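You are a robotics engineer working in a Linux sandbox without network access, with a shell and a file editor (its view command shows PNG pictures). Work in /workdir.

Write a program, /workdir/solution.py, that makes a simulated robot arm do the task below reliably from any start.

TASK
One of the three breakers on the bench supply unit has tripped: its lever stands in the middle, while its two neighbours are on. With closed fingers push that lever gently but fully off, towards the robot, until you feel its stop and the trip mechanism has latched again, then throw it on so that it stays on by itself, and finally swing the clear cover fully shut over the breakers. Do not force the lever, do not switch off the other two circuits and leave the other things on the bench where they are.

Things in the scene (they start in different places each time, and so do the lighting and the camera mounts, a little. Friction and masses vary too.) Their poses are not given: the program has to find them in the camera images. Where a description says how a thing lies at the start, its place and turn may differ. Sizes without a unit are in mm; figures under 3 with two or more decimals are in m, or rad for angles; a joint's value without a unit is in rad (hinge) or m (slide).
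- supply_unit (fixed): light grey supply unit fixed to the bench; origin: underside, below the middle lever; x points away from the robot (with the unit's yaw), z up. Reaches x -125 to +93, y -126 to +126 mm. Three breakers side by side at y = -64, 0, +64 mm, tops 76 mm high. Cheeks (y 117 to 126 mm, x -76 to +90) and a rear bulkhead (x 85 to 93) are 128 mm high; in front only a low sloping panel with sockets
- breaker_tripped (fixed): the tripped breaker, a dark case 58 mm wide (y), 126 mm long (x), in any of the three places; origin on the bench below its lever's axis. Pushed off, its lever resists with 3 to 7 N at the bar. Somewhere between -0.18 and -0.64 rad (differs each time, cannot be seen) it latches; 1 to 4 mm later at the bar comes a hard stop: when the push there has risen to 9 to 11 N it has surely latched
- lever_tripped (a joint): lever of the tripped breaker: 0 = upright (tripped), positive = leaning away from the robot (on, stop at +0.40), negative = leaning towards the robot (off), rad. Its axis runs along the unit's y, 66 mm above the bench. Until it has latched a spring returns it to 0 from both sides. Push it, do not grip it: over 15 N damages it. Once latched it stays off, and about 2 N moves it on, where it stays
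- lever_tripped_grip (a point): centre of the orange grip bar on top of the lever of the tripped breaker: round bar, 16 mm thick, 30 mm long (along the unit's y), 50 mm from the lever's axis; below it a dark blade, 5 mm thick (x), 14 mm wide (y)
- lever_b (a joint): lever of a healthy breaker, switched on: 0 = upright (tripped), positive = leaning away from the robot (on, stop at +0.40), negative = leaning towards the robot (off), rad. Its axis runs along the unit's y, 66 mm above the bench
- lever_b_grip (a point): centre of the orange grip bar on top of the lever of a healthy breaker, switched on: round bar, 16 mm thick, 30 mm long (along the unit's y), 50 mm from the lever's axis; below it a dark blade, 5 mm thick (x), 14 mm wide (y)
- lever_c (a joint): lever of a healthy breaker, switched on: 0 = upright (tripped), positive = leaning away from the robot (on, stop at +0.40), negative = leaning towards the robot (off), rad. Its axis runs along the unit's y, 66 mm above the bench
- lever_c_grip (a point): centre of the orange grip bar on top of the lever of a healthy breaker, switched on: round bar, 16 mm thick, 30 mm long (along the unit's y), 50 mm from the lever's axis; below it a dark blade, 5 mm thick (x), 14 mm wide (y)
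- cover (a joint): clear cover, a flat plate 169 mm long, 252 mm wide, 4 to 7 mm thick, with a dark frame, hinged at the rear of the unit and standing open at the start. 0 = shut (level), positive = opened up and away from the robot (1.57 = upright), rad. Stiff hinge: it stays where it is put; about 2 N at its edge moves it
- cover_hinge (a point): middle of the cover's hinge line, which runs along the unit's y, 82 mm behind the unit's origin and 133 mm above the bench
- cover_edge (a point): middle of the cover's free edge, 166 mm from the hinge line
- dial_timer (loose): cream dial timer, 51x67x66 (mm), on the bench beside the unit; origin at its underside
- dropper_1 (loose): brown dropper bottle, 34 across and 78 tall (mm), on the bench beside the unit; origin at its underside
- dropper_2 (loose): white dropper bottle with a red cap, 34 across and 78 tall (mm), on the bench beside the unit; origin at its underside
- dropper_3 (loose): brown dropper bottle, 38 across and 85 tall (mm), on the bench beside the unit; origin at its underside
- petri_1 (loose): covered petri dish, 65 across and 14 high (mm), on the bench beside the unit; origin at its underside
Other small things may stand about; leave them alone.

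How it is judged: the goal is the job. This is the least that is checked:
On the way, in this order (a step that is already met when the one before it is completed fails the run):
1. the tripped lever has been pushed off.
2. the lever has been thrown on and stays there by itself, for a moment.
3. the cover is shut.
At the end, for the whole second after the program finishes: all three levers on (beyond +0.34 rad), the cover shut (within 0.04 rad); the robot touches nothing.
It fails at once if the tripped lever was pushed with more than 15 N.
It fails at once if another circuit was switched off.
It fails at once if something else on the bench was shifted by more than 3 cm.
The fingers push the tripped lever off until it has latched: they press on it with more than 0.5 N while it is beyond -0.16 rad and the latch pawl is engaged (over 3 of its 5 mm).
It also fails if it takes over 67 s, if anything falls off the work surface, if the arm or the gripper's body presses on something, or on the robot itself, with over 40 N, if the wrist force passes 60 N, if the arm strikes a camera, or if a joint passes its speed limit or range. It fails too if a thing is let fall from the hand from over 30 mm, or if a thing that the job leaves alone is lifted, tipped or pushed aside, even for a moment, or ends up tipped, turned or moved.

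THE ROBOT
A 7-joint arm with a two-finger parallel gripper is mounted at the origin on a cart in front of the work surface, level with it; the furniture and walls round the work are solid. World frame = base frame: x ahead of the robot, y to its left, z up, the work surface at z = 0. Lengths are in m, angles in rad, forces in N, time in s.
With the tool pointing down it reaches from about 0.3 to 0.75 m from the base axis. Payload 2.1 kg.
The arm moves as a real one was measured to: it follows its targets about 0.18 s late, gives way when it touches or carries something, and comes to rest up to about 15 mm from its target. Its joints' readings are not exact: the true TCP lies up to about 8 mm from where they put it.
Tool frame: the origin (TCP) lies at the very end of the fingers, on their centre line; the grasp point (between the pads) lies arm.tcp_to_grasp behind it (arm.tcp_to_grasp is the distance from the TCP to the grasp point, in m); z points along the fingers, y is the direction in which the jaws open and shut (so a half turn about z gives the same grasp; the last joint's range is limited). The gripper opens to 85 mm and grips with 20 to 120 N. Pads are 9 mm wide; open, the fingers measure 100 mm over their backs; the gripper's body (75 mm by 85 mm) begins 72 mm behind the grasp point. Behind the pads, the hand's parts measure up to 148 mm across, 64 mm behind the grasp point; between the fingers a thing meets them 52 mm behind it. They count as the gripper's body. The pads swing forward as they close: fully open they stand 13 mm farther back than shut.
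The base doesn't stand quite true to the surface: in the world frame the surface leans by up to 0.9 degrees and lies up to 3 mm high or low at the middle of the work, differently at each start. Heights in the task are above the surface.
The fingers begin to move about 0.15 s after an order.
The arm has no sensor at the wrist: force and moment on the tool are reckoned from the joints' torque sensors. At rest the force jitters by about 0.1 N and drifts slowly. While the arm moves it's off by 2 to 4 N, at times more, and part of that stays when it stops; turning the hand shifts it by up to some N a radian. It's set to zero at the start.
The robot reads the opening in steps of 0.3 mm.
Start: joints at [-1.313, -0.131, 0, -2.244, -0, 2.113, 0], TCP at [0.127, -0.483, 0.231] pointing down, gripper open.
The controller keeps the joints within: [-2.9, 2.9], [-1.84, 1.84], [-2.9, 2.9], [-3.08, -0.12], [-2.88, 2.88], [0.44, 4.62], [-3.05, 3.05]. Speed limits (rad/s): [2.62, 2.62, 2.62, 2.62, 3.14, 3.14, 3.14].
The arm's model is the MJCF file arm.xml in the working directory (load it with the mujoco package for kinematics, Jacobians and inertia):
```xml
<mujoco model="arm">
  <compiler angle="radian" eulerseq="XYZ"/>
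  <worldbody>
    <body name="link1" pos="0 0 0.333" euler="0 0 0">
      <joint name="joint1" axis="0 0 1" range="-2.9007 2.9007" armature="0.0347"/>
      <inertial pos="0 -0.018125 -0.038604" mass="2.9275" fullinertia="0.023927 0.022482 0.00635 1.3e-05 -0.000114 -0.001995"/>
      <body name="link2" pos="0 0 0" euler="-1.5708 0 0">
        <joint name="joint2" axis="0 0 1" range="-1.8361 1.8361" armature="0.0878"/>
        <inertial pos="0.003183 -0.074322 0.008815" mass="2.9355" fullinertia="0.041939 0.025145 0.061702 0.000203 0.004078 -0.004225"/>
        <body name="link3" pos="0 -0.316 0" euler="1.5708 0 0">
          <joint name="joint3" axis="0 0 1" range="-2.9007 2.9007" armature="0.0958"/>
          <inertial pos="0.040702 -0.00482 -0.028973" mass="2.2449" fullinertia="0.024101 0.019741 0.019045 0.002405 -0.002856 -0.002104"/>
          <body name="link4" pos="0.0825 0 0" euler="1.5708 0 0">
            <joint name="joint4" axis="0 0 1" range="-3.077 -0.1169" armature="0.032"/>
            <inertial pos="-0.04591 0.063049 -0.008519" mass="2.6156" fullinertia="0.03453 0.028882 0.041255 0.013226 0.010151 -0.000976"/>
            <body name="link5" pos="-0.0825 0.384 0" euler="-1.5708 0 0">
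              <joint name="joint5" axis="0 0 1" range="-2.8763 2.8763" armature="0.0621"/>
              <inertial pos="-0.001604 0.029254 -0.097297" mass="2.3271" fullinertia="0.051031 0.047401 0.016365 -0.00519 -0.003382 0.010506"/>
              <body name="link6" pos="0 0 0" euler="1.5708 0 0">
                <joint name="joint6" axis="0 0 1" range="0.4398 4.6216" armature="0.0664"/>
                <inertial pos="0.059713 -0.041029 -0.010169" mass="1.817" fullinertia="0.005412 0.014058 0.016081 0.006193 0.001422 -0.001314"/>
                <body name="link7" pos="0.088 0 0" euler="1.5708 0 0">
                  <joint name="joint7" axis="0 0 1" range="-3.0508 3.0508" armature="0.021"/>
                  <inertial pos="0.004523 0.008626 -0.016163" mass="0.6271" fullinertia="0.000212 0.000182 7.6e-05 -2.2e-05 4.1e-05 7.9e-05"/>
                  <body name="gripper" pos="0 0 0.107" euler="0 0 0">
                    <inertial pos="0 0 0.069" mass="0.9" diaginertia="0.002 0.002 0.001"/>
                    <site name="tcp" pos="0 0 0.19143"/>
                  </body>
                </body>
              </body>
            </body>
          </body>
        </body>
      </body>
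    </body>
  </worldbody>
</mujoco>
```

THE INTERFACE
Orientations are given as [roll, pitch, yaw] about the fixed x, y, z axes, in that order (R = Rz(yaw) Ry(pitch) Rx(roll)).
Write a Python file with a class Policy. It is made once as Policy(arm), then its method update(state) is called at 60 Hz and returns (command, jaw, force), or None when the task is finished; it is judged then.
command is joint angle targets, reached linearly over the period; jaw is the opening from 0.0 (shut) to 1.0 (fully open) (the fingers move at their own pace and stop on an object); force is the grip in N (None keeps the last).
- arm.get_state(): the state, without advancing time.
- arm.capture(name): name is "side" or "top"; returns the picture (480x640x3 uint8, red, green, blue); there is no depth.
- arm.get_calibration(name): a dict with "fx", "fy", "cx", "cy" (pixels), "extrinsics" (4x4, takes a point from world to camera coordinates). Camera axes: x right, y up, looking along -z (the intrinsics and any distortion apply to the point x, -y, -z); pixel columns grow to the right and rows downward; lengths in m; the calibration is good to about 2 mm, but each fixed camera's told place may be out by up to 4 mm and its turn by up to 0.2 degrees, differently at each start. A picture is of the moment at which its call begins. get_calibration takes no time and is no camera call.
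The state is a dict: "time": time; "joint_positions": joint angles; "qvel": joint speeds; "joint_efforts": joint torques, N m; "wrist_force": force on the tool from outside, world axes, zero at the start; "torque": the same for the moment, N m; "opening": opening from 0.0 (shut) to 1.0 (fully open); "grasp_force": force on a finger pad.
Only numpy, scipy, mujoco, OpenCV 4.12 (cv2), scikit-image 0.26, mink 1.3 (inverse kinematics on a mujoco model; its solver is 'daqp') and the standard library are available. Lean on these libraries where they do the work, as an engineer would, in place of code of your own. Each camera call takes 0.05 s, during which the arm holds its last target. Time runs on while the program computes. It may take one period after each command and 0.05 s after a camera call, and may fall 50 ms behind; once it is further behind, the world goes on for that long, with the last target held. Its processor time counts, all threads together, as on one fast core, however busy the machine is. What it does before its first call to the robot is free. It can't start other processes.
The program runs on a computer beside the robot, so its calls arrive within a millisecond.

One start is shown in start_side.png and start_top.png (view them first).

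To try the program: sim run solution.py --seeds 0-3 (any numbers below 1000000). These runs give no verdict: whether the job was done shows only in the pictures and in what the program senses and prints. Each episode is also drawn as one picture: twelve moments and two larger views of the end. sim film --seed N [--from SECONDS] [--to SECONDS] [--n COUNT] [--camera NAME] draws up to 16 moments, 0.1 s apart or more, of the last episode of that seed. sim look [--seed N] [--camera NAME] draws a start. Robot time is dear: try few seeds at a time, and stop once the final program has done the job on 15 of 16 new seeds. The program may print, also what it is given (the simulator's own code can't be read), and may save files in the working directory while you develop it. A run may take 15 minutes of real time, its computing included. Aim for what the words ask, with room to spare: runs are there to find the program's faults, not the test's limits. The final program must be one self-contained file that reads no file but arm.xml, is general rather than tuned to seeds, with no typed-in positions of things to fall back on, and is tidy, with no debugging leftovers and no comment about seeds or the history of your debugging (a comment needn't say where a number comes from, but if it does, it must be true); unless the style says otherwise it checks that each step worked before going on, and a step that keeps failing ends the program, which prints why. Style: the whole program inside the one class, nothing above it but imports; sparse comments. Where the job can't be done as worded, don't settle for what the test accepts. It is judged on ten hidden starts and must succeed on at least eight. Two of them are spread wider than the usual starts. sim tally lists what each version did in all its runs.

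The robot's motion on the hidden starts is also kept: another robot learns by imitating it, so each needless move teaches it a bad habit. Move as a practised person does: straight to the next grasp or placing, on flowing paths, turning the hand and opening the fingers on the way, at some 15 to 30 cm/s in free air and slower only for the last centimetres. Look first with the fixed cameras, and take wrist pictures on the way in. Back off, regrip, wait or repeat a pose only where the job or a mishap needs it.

View /workdir/start_side.png

View /workdir/start_top.png

```bash
cd /workdir; ls -la; sim --help; sim run --help; sim look --help; sim film --help; nproc; cat arm.xml | head -5
```

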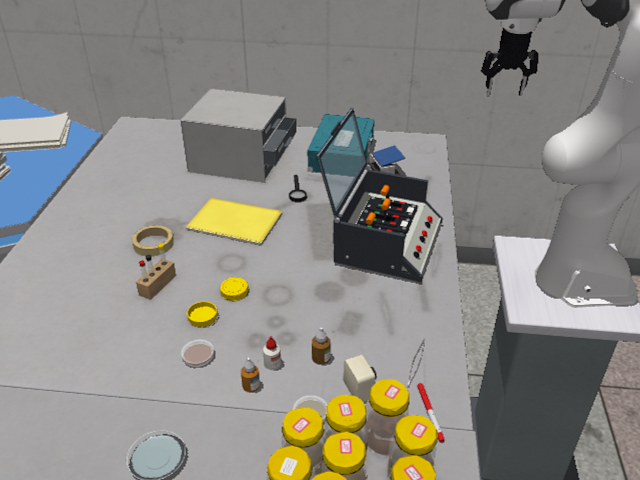

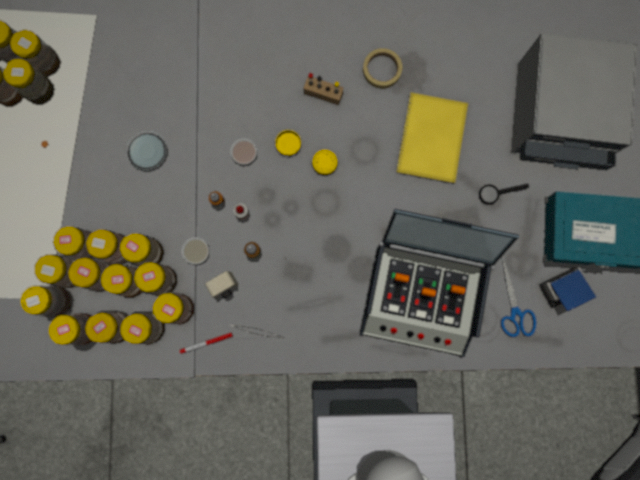

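```text
total 816
drwxr-xr-x  3 agent agent   4096 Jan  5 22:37 .
drwxr-xr-x 23 root  root    4096 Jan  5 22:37 ..
-rw-r--r--  1 agent agent   2522 Jan  1  1970 arm.xml
drwxr-xr-x  2 agent agent   4096 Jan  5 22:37 pics
-rw-r--r--  1 agent agent 388876 Jan  1  1970 start_side.png
-rw-r--r--  1 agent agent 428804 Jan  1  1970 start_top.png
usage: sim [-h] {run,look,film,tally} ...

positional arguments:
  {run,look,film,tally}

options:
  -h, --help            show this help message and exit
usage: sim run [-h] [--seeds SEEDS] [--film] program

positional arguments:
  program

options:
  -h, --help     show this help message and exit
  --seeds SEEDS
  --film
usage: sim look [-h] [--seed SEED] [--camera CAMERA]

options:
  -h, --help       show this help message and exit
  --seed SEED
  --camera CAMERA
usage: sim film [-h] [--seed SEED] [--from START] [--to STOP] [--n N]
                [--camera CAMERA]

options:
  -h, --help       show this help message and exit
  --seed SEED
  --from START
  --to STOP
  --n N
  --camera CAMERA
4
<mujoco model="arm">
  <compiler angle="radian" eulerseq="XYZ"/>
  <worldbody>
    <body name="link1" pos="0 0 0.333" euler="0 0 0">
      <joint name="joint1" axis="0 0 1" range="-2.9007 2.9007" armature="0.0347"/>
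```

```bash
cd /workdir; mkdir -p data; cat > cap.py <<'E'
import numpy as np, pickle, os
class Policy:
    def __init__(s, arm):
        s.arm=arm
        d={n:(arm.capture(n),arm.get_calibration(n)) for n in('side','top')}
        d['top2']=arm.capture('top')
        d['state']=arm.get_state()
        k='%08x'%(int(d['top'][0].astype(np.int64).sum())&0xffffffff)
        pickle.dump(d,open('data/%s.pkl'%k,'wb'))
        print(k,arm.tcp_to_grasp,[a for a in dir(arm) if a[0]!='_']); print(d['side'][1],d['top'][1],d['state'])
    def update(s,st): return None
E
time sim run cap.py --seeds 0-1; ls data pics; sim look --seed 2
```

```text
seed 0: ran (1.45 s)
  peaks (forces smoothed over 0.04 s; joint_speed as a share of its limit): {'wrist_N': 0.04, 'joint_speed': 0.0}
  printed:
    05e9eab5 0.0187 ['IKError', 'capture', 'get_calibration', 'get_state', 'tcp_to_grasp']
    {'fx': 636.6735452638161, 'fy': 636.6735452638161, 'cx': 322.07211459777056, 'cy': 232.24267275236915, 'extrinsics': array([[-0.9947533 , -0.10152644, -0.01258022,  0.57090899],
           [ 0.04815971, -0.57322434,  0.81798197, -0.11246864],
           [-0.09025808,  0.8130844 ,  0.57510629, -1.48715216],
           [ 0.        ,  0.        ,  0.        ,  1.        ]])} {'fx': 614.3380079752213, 'fy': 614.3380079752213, 'cx': 323.9254123455622, 'cy': 232.81618923878418, 'extrinsics': array([[ 0.00405239, -0.9999733 , -0.00608051,  0.14908679],
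           [ 0.98977686,  0.00314403,  0.14258992, -0.5989456 ],
           [-0.142567  , -0.00659617,  0.98976317, -1.41690065],
           [ 0.        ,  0.        ,  0.        ,  1.        ]])} {'time': 0.15, 'joint_positions': array([-1.31300333e+00, -1.32345253e-01, -1.99811610e-06, -2.24633597e+00,
            2.73836194e-06,  2.11261711e+00, -3.09466832e-06]), 'qvel': array([ 1.03046043e-03,  1.49657540e-03, -1.54890717e-03,  9.00894059e-04,
            2.88902552e-03,  6.53279048e-04, -2.07849367e-05]), 'joint_efforts': array([ -0.06293182, -26.2029233 ,  -0.20168911,  23.48092702,
             0.66566304,   2.47176051,  -0.0450763 ]), 'wrist_force': array([-0.00030819,  0.01373588, -0.02460701]), 'torque': array([ 0.0002113 , -0.00597413, -0.0013686 ]), 'grasp_force': 0.0, 'opening': 1.000983606557377}
seed 1: ran (1.45 s)
  peaks (forces smoothed over 0.04 s; joint_speed as a share of its limit): {'wrist_N': 0.06, 'joint_speed': 0.0}
  printed:
    05d65778 0.0187 ['IKError', 'capture', 'get_calibration', 'get_state', 'tcp_to_grasp']
    {'fx': 636.6735452638161, 'fy': 636.6735452638161, 'cx': 322.07211459777056, 'cy': 232.24267275236915, 'extrinsics': array([[-0.99630535, -0.0857043 ,  0.00551652,  0.56559333],
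           [ 0.05436587, -0.57966594,  0.81303859, -0.10568036],
           [-0.06648316,  0.8103346 ,  0.58218367, -1.51713084],
           [ 0.        ,  0.        ,  0.        ,  1.        ]])} {'fx': 614.3380079752213, 'fy': 614.3380079752213, 'cx': 323.9254123455622, 'cy': 232.81618923878418, 'extrinsics': array([[-0.01918224, -0.99979301,  0.0067803 ,  0.14159839],
           [ 0.99419079, -0.01835552,  0.10605543, -0.56296939],
           [-0.10590902,  0.00877529,  0.9943371 , -1.43429902],
           [ 0.        ,  0.        ,  0.        ,  1.        ]])} {'time': 0.15, 'joint_positions': array([-1.31299630e+00, -1.32352712e-01, -8.17885207e-06, -2.24630659e+00,
           -8.50984962e-07,  2.11261482e+00, -1.12447121e-05]), 'qvel': array([-0.00173447,  0.0008325 , -0.00146361, -0.00242775, -0.00112849,
           -0.00142354,  0.00023409]), 'joint_efforts': array([ 2.65878132e-01, -2.63530133e+01,  2.48697048e-01,  2.34543293e+01,
            6.92184446e-01,  2.47491984e+00, -1.46919322e-02]), 'wrist_force': array([ 0.01818156, -0.02300373, -0.00990179]), 'torque': array([ 0.00158924, -0.00135344, -0.00467143]), 'grasp_force': 0.0, 'opening': 1.000983606557377}
2 run
data:
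05d65778.pkl
05e9eab5.pkl

pics:
picture: /workdir/pics/look_1.png

real	0m10.125s
user	0m0.024s
sys	0m0.008s
```

```bash
cd /workdir; sim run cap.py --seeds 2-19 | grep -E "^seed|0.0187" | cut -c1-30 | paste - - > seeds.txt; cat seeds.txt; mv data/05e9eab5.pkl data/s0.pkl; mv data/05d65778.pkl data/s1.pkl; awk '{sub(":","",$2); print "mv data/"$NF; system("mv data/"$6".pkl data/s"$2".pkl")}' seeds.txt >/dev/null; ls data
cat > view.py <<'E'
import pickle,numpy as np,cv2
for n in('top','side'):
    ims=[cv2.resize(pickle.load(open(f'data/s{i}.pkl','rb'))[n][0],(400,300),interpolation=cv2.INTER_AREA) for i in range(20)]
    cv2.imwrite(f'pics/all_{n}.png',np.vstack([np.hstack(ims[i*4:i*4+4]) for i in range(5)])[:,:,::-1])
E
python view.py
```

View /workdir/pics/all_top.png

View /workdir/pics/all_side.png

View /workdir/pics/look_1.png

```text
seed 2: ran (1.45 s)	    0602f43e 0.0187 ['IKError'
seed 3: ran (1.45 s)	    05d74ec2 0.0187 ['IKError'
seed 4: ran (1.45 s)	    05f97675 0.0187 ['IKError'
seed 5: ran (1.45 s)	    05bd5b22 0.0187 ['IKError'
seed 6: ran (1.45 s)	    05410b41 0.0187 ['IKError'
seed 7: ran (1.45 s)	    0524ee71 0.0187 ['IKError'
seed 8: ran (1.45 s)	    05f850d5 0.0187 ['IKError'
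seed 9: ran (1.45 s)	    05e39373 0.0187 ['IKError'
seed 10: ran (1.45 s)	    06394e08 0.0187 ['IKError'
seed 11: ran (1.45 s)	    05c396bb 0.0187 ['IKError'
seed 12: ran (1.45 s)	    05ee9b3d 0.0187 ['IKError'
seed 13: ran (1.45 s)	    05f0bd4f 0.0187 ['IKError'
seed 14: ran (1.45 s)	    06366028 0.0187 ['IKError'
    {'fx': 636.6735452638161, 	seed 15: ran (1.45 s)
    05f48307 0.0187 ['IKError'	seed 16: ran (1.45 s)
    05f6ce3a 0.0187 ['IKError'	seed 17: ran (1.45 s)
    054d08ad 0.0187 ['IKError'	seed 18: ran (1.45 s)
    0593fc6f 0.0187 ['IKError'	seed 19: ran (1.45 s)
    05a7e52b 0.0187 ['IKError'	
054d08ad.pkl
0593fc6f.pkl
05a7e52b.pkl
05f48307.pkl
05f6ce3a.pkl
s0.pkl
s1.pkl
s10.pkl
s11.pkl
s12.pkl
s13.pkl
s14.pkl
s2.pkl
s3.pkl
s4.pkl
s5.pkl
s6.pkl
s7.pkl
s8.pkl
s9.pkl
sh: -c: line 1: syntax error near unexpected token `('
sh: -c: line 1: `mv data/(1.45.pkl data/s636.6735452638161,.pkl'
mv: cannot stat 'data/ran.pkl': No such file or directory
mv: cannot stat 'data/ran.pkl': No such file or directory
mv: cannot stat 'data/ran.pkl': No such file or directory
mv: cannot stat 'data/ran.pkl': No such file or directory
mv: cannot stat 'data/.pkl': No such file or directory
Traceback (most recent call last):
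  File "/workdir/view.py", line 3, in <module>
    ims=[cv2.resize(pickle.load(open(f'data/s{i}.pkl','rb'))[n][0],(400,300),interpolation=cv2.INTER_AREA) for i in range(20)]
                                ~~~~^^^^^^^^^^^^^^^^^^^^^^^
FileNotFoundError: [Errno 2] No such file or directory: 'data/s15.pkl'
```

```text
The path /workdir/pics/all_top.png does not exist. Please provide a valid path.
```

```text
The path /workdir/pics/all_side.png does not exist. Please provide a valid path.
```

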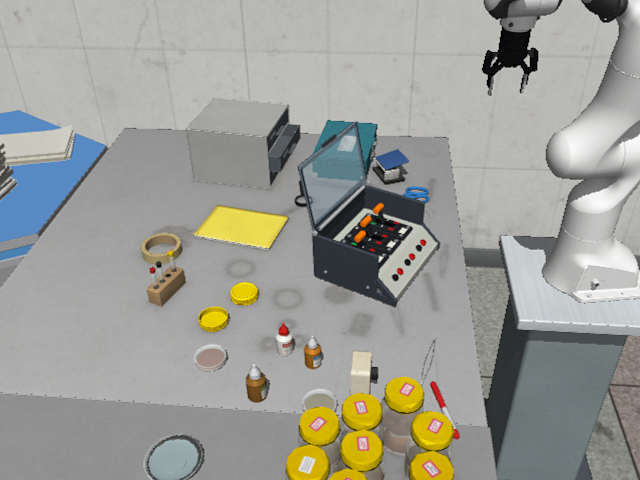

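```bash
cd /workdir/data; mv 05f48307.pkl s15.pkl; mv 05f6ce3a.pkl s16.pkl; mv 054d08ad.pkl s17.pkl; mv 0593fc6f.pkl s18.pkl; mv 05a7e52b.pkl s19.pkl; cd ..; python view.py
```

View /workdir/pics/all_top.png

View /workdir/pics/all_side.png

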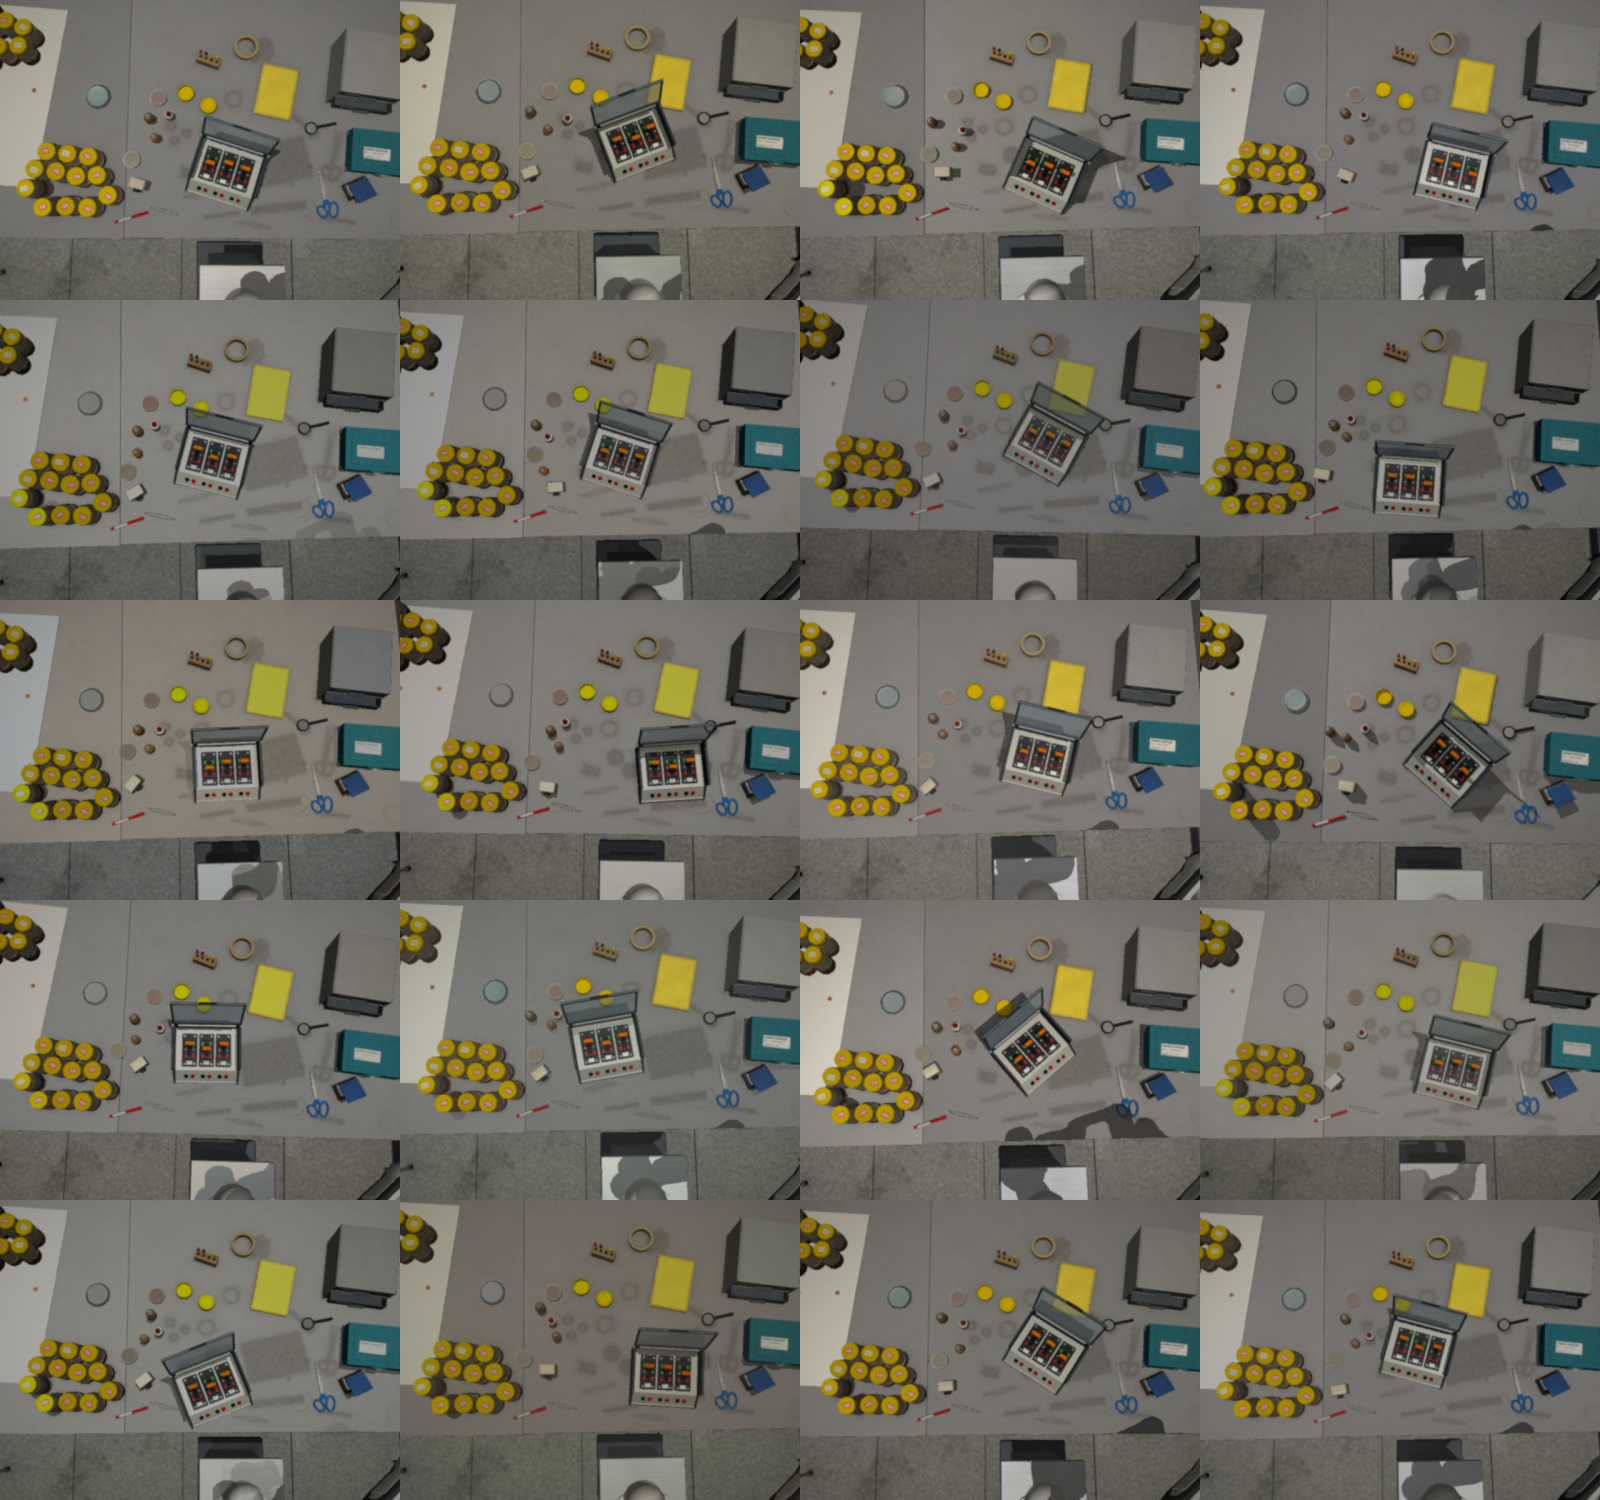

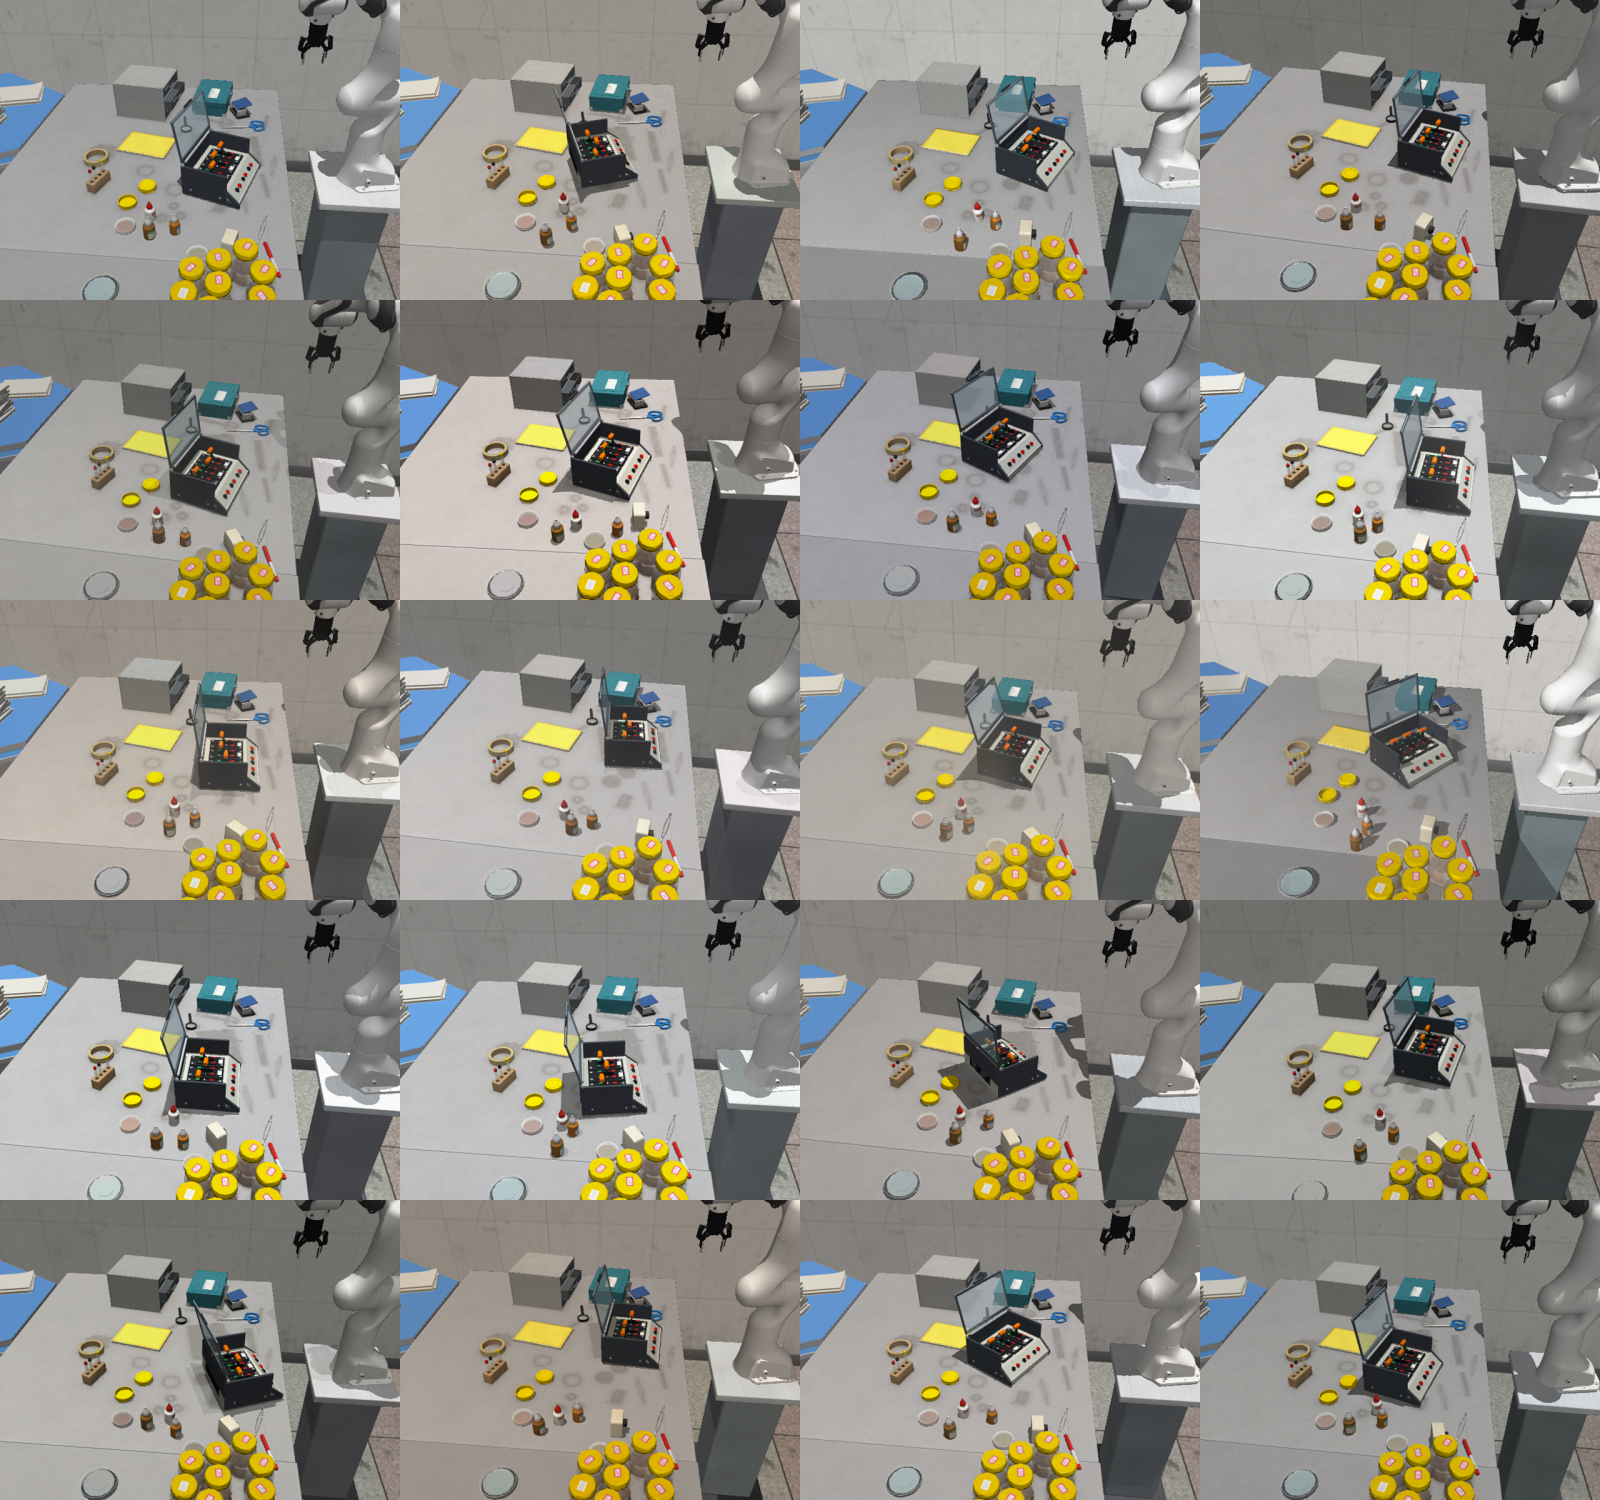

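```bash
cd /workdir; cat > view2.py <<'E'
import pickle,numpy as np,cv2
rows=[]
for i,ct,cs in[(0,(365,265),(345,240)),(6,(400,215),(325,200)),(14,(370,230),(325,240))]:
    d=pickle.load(open(f'data/s{i}.pkl','rb'));r=[]
    for n,c in(('top',ct),('side',cs)):
        r.append(cv2.resize(d[n][0][c[1]-100:c[1]+100,c[0]-100:c[0]+100],None,fx=3.5,fy=3.5,interpolation=cv2.INTER_CUBIC))
    rows.append(np.vstack(r))
cv2.imwrite('pics/z.png',np.hstack(rows)[:,:,::-1])
for n in('top','side'): print(np.linalg.inv(d[n][1]['extrinsics'])[:3,3])
print((d['top'][0].astype(float)-d['top2']).std())
E
python view2.py
```

View /workdir/pics/z.png

```text
[0.35744083 0.14394491 1.47845241]
[0.46543906 1.22997654 0.93992818]
2.0487260796721243
```

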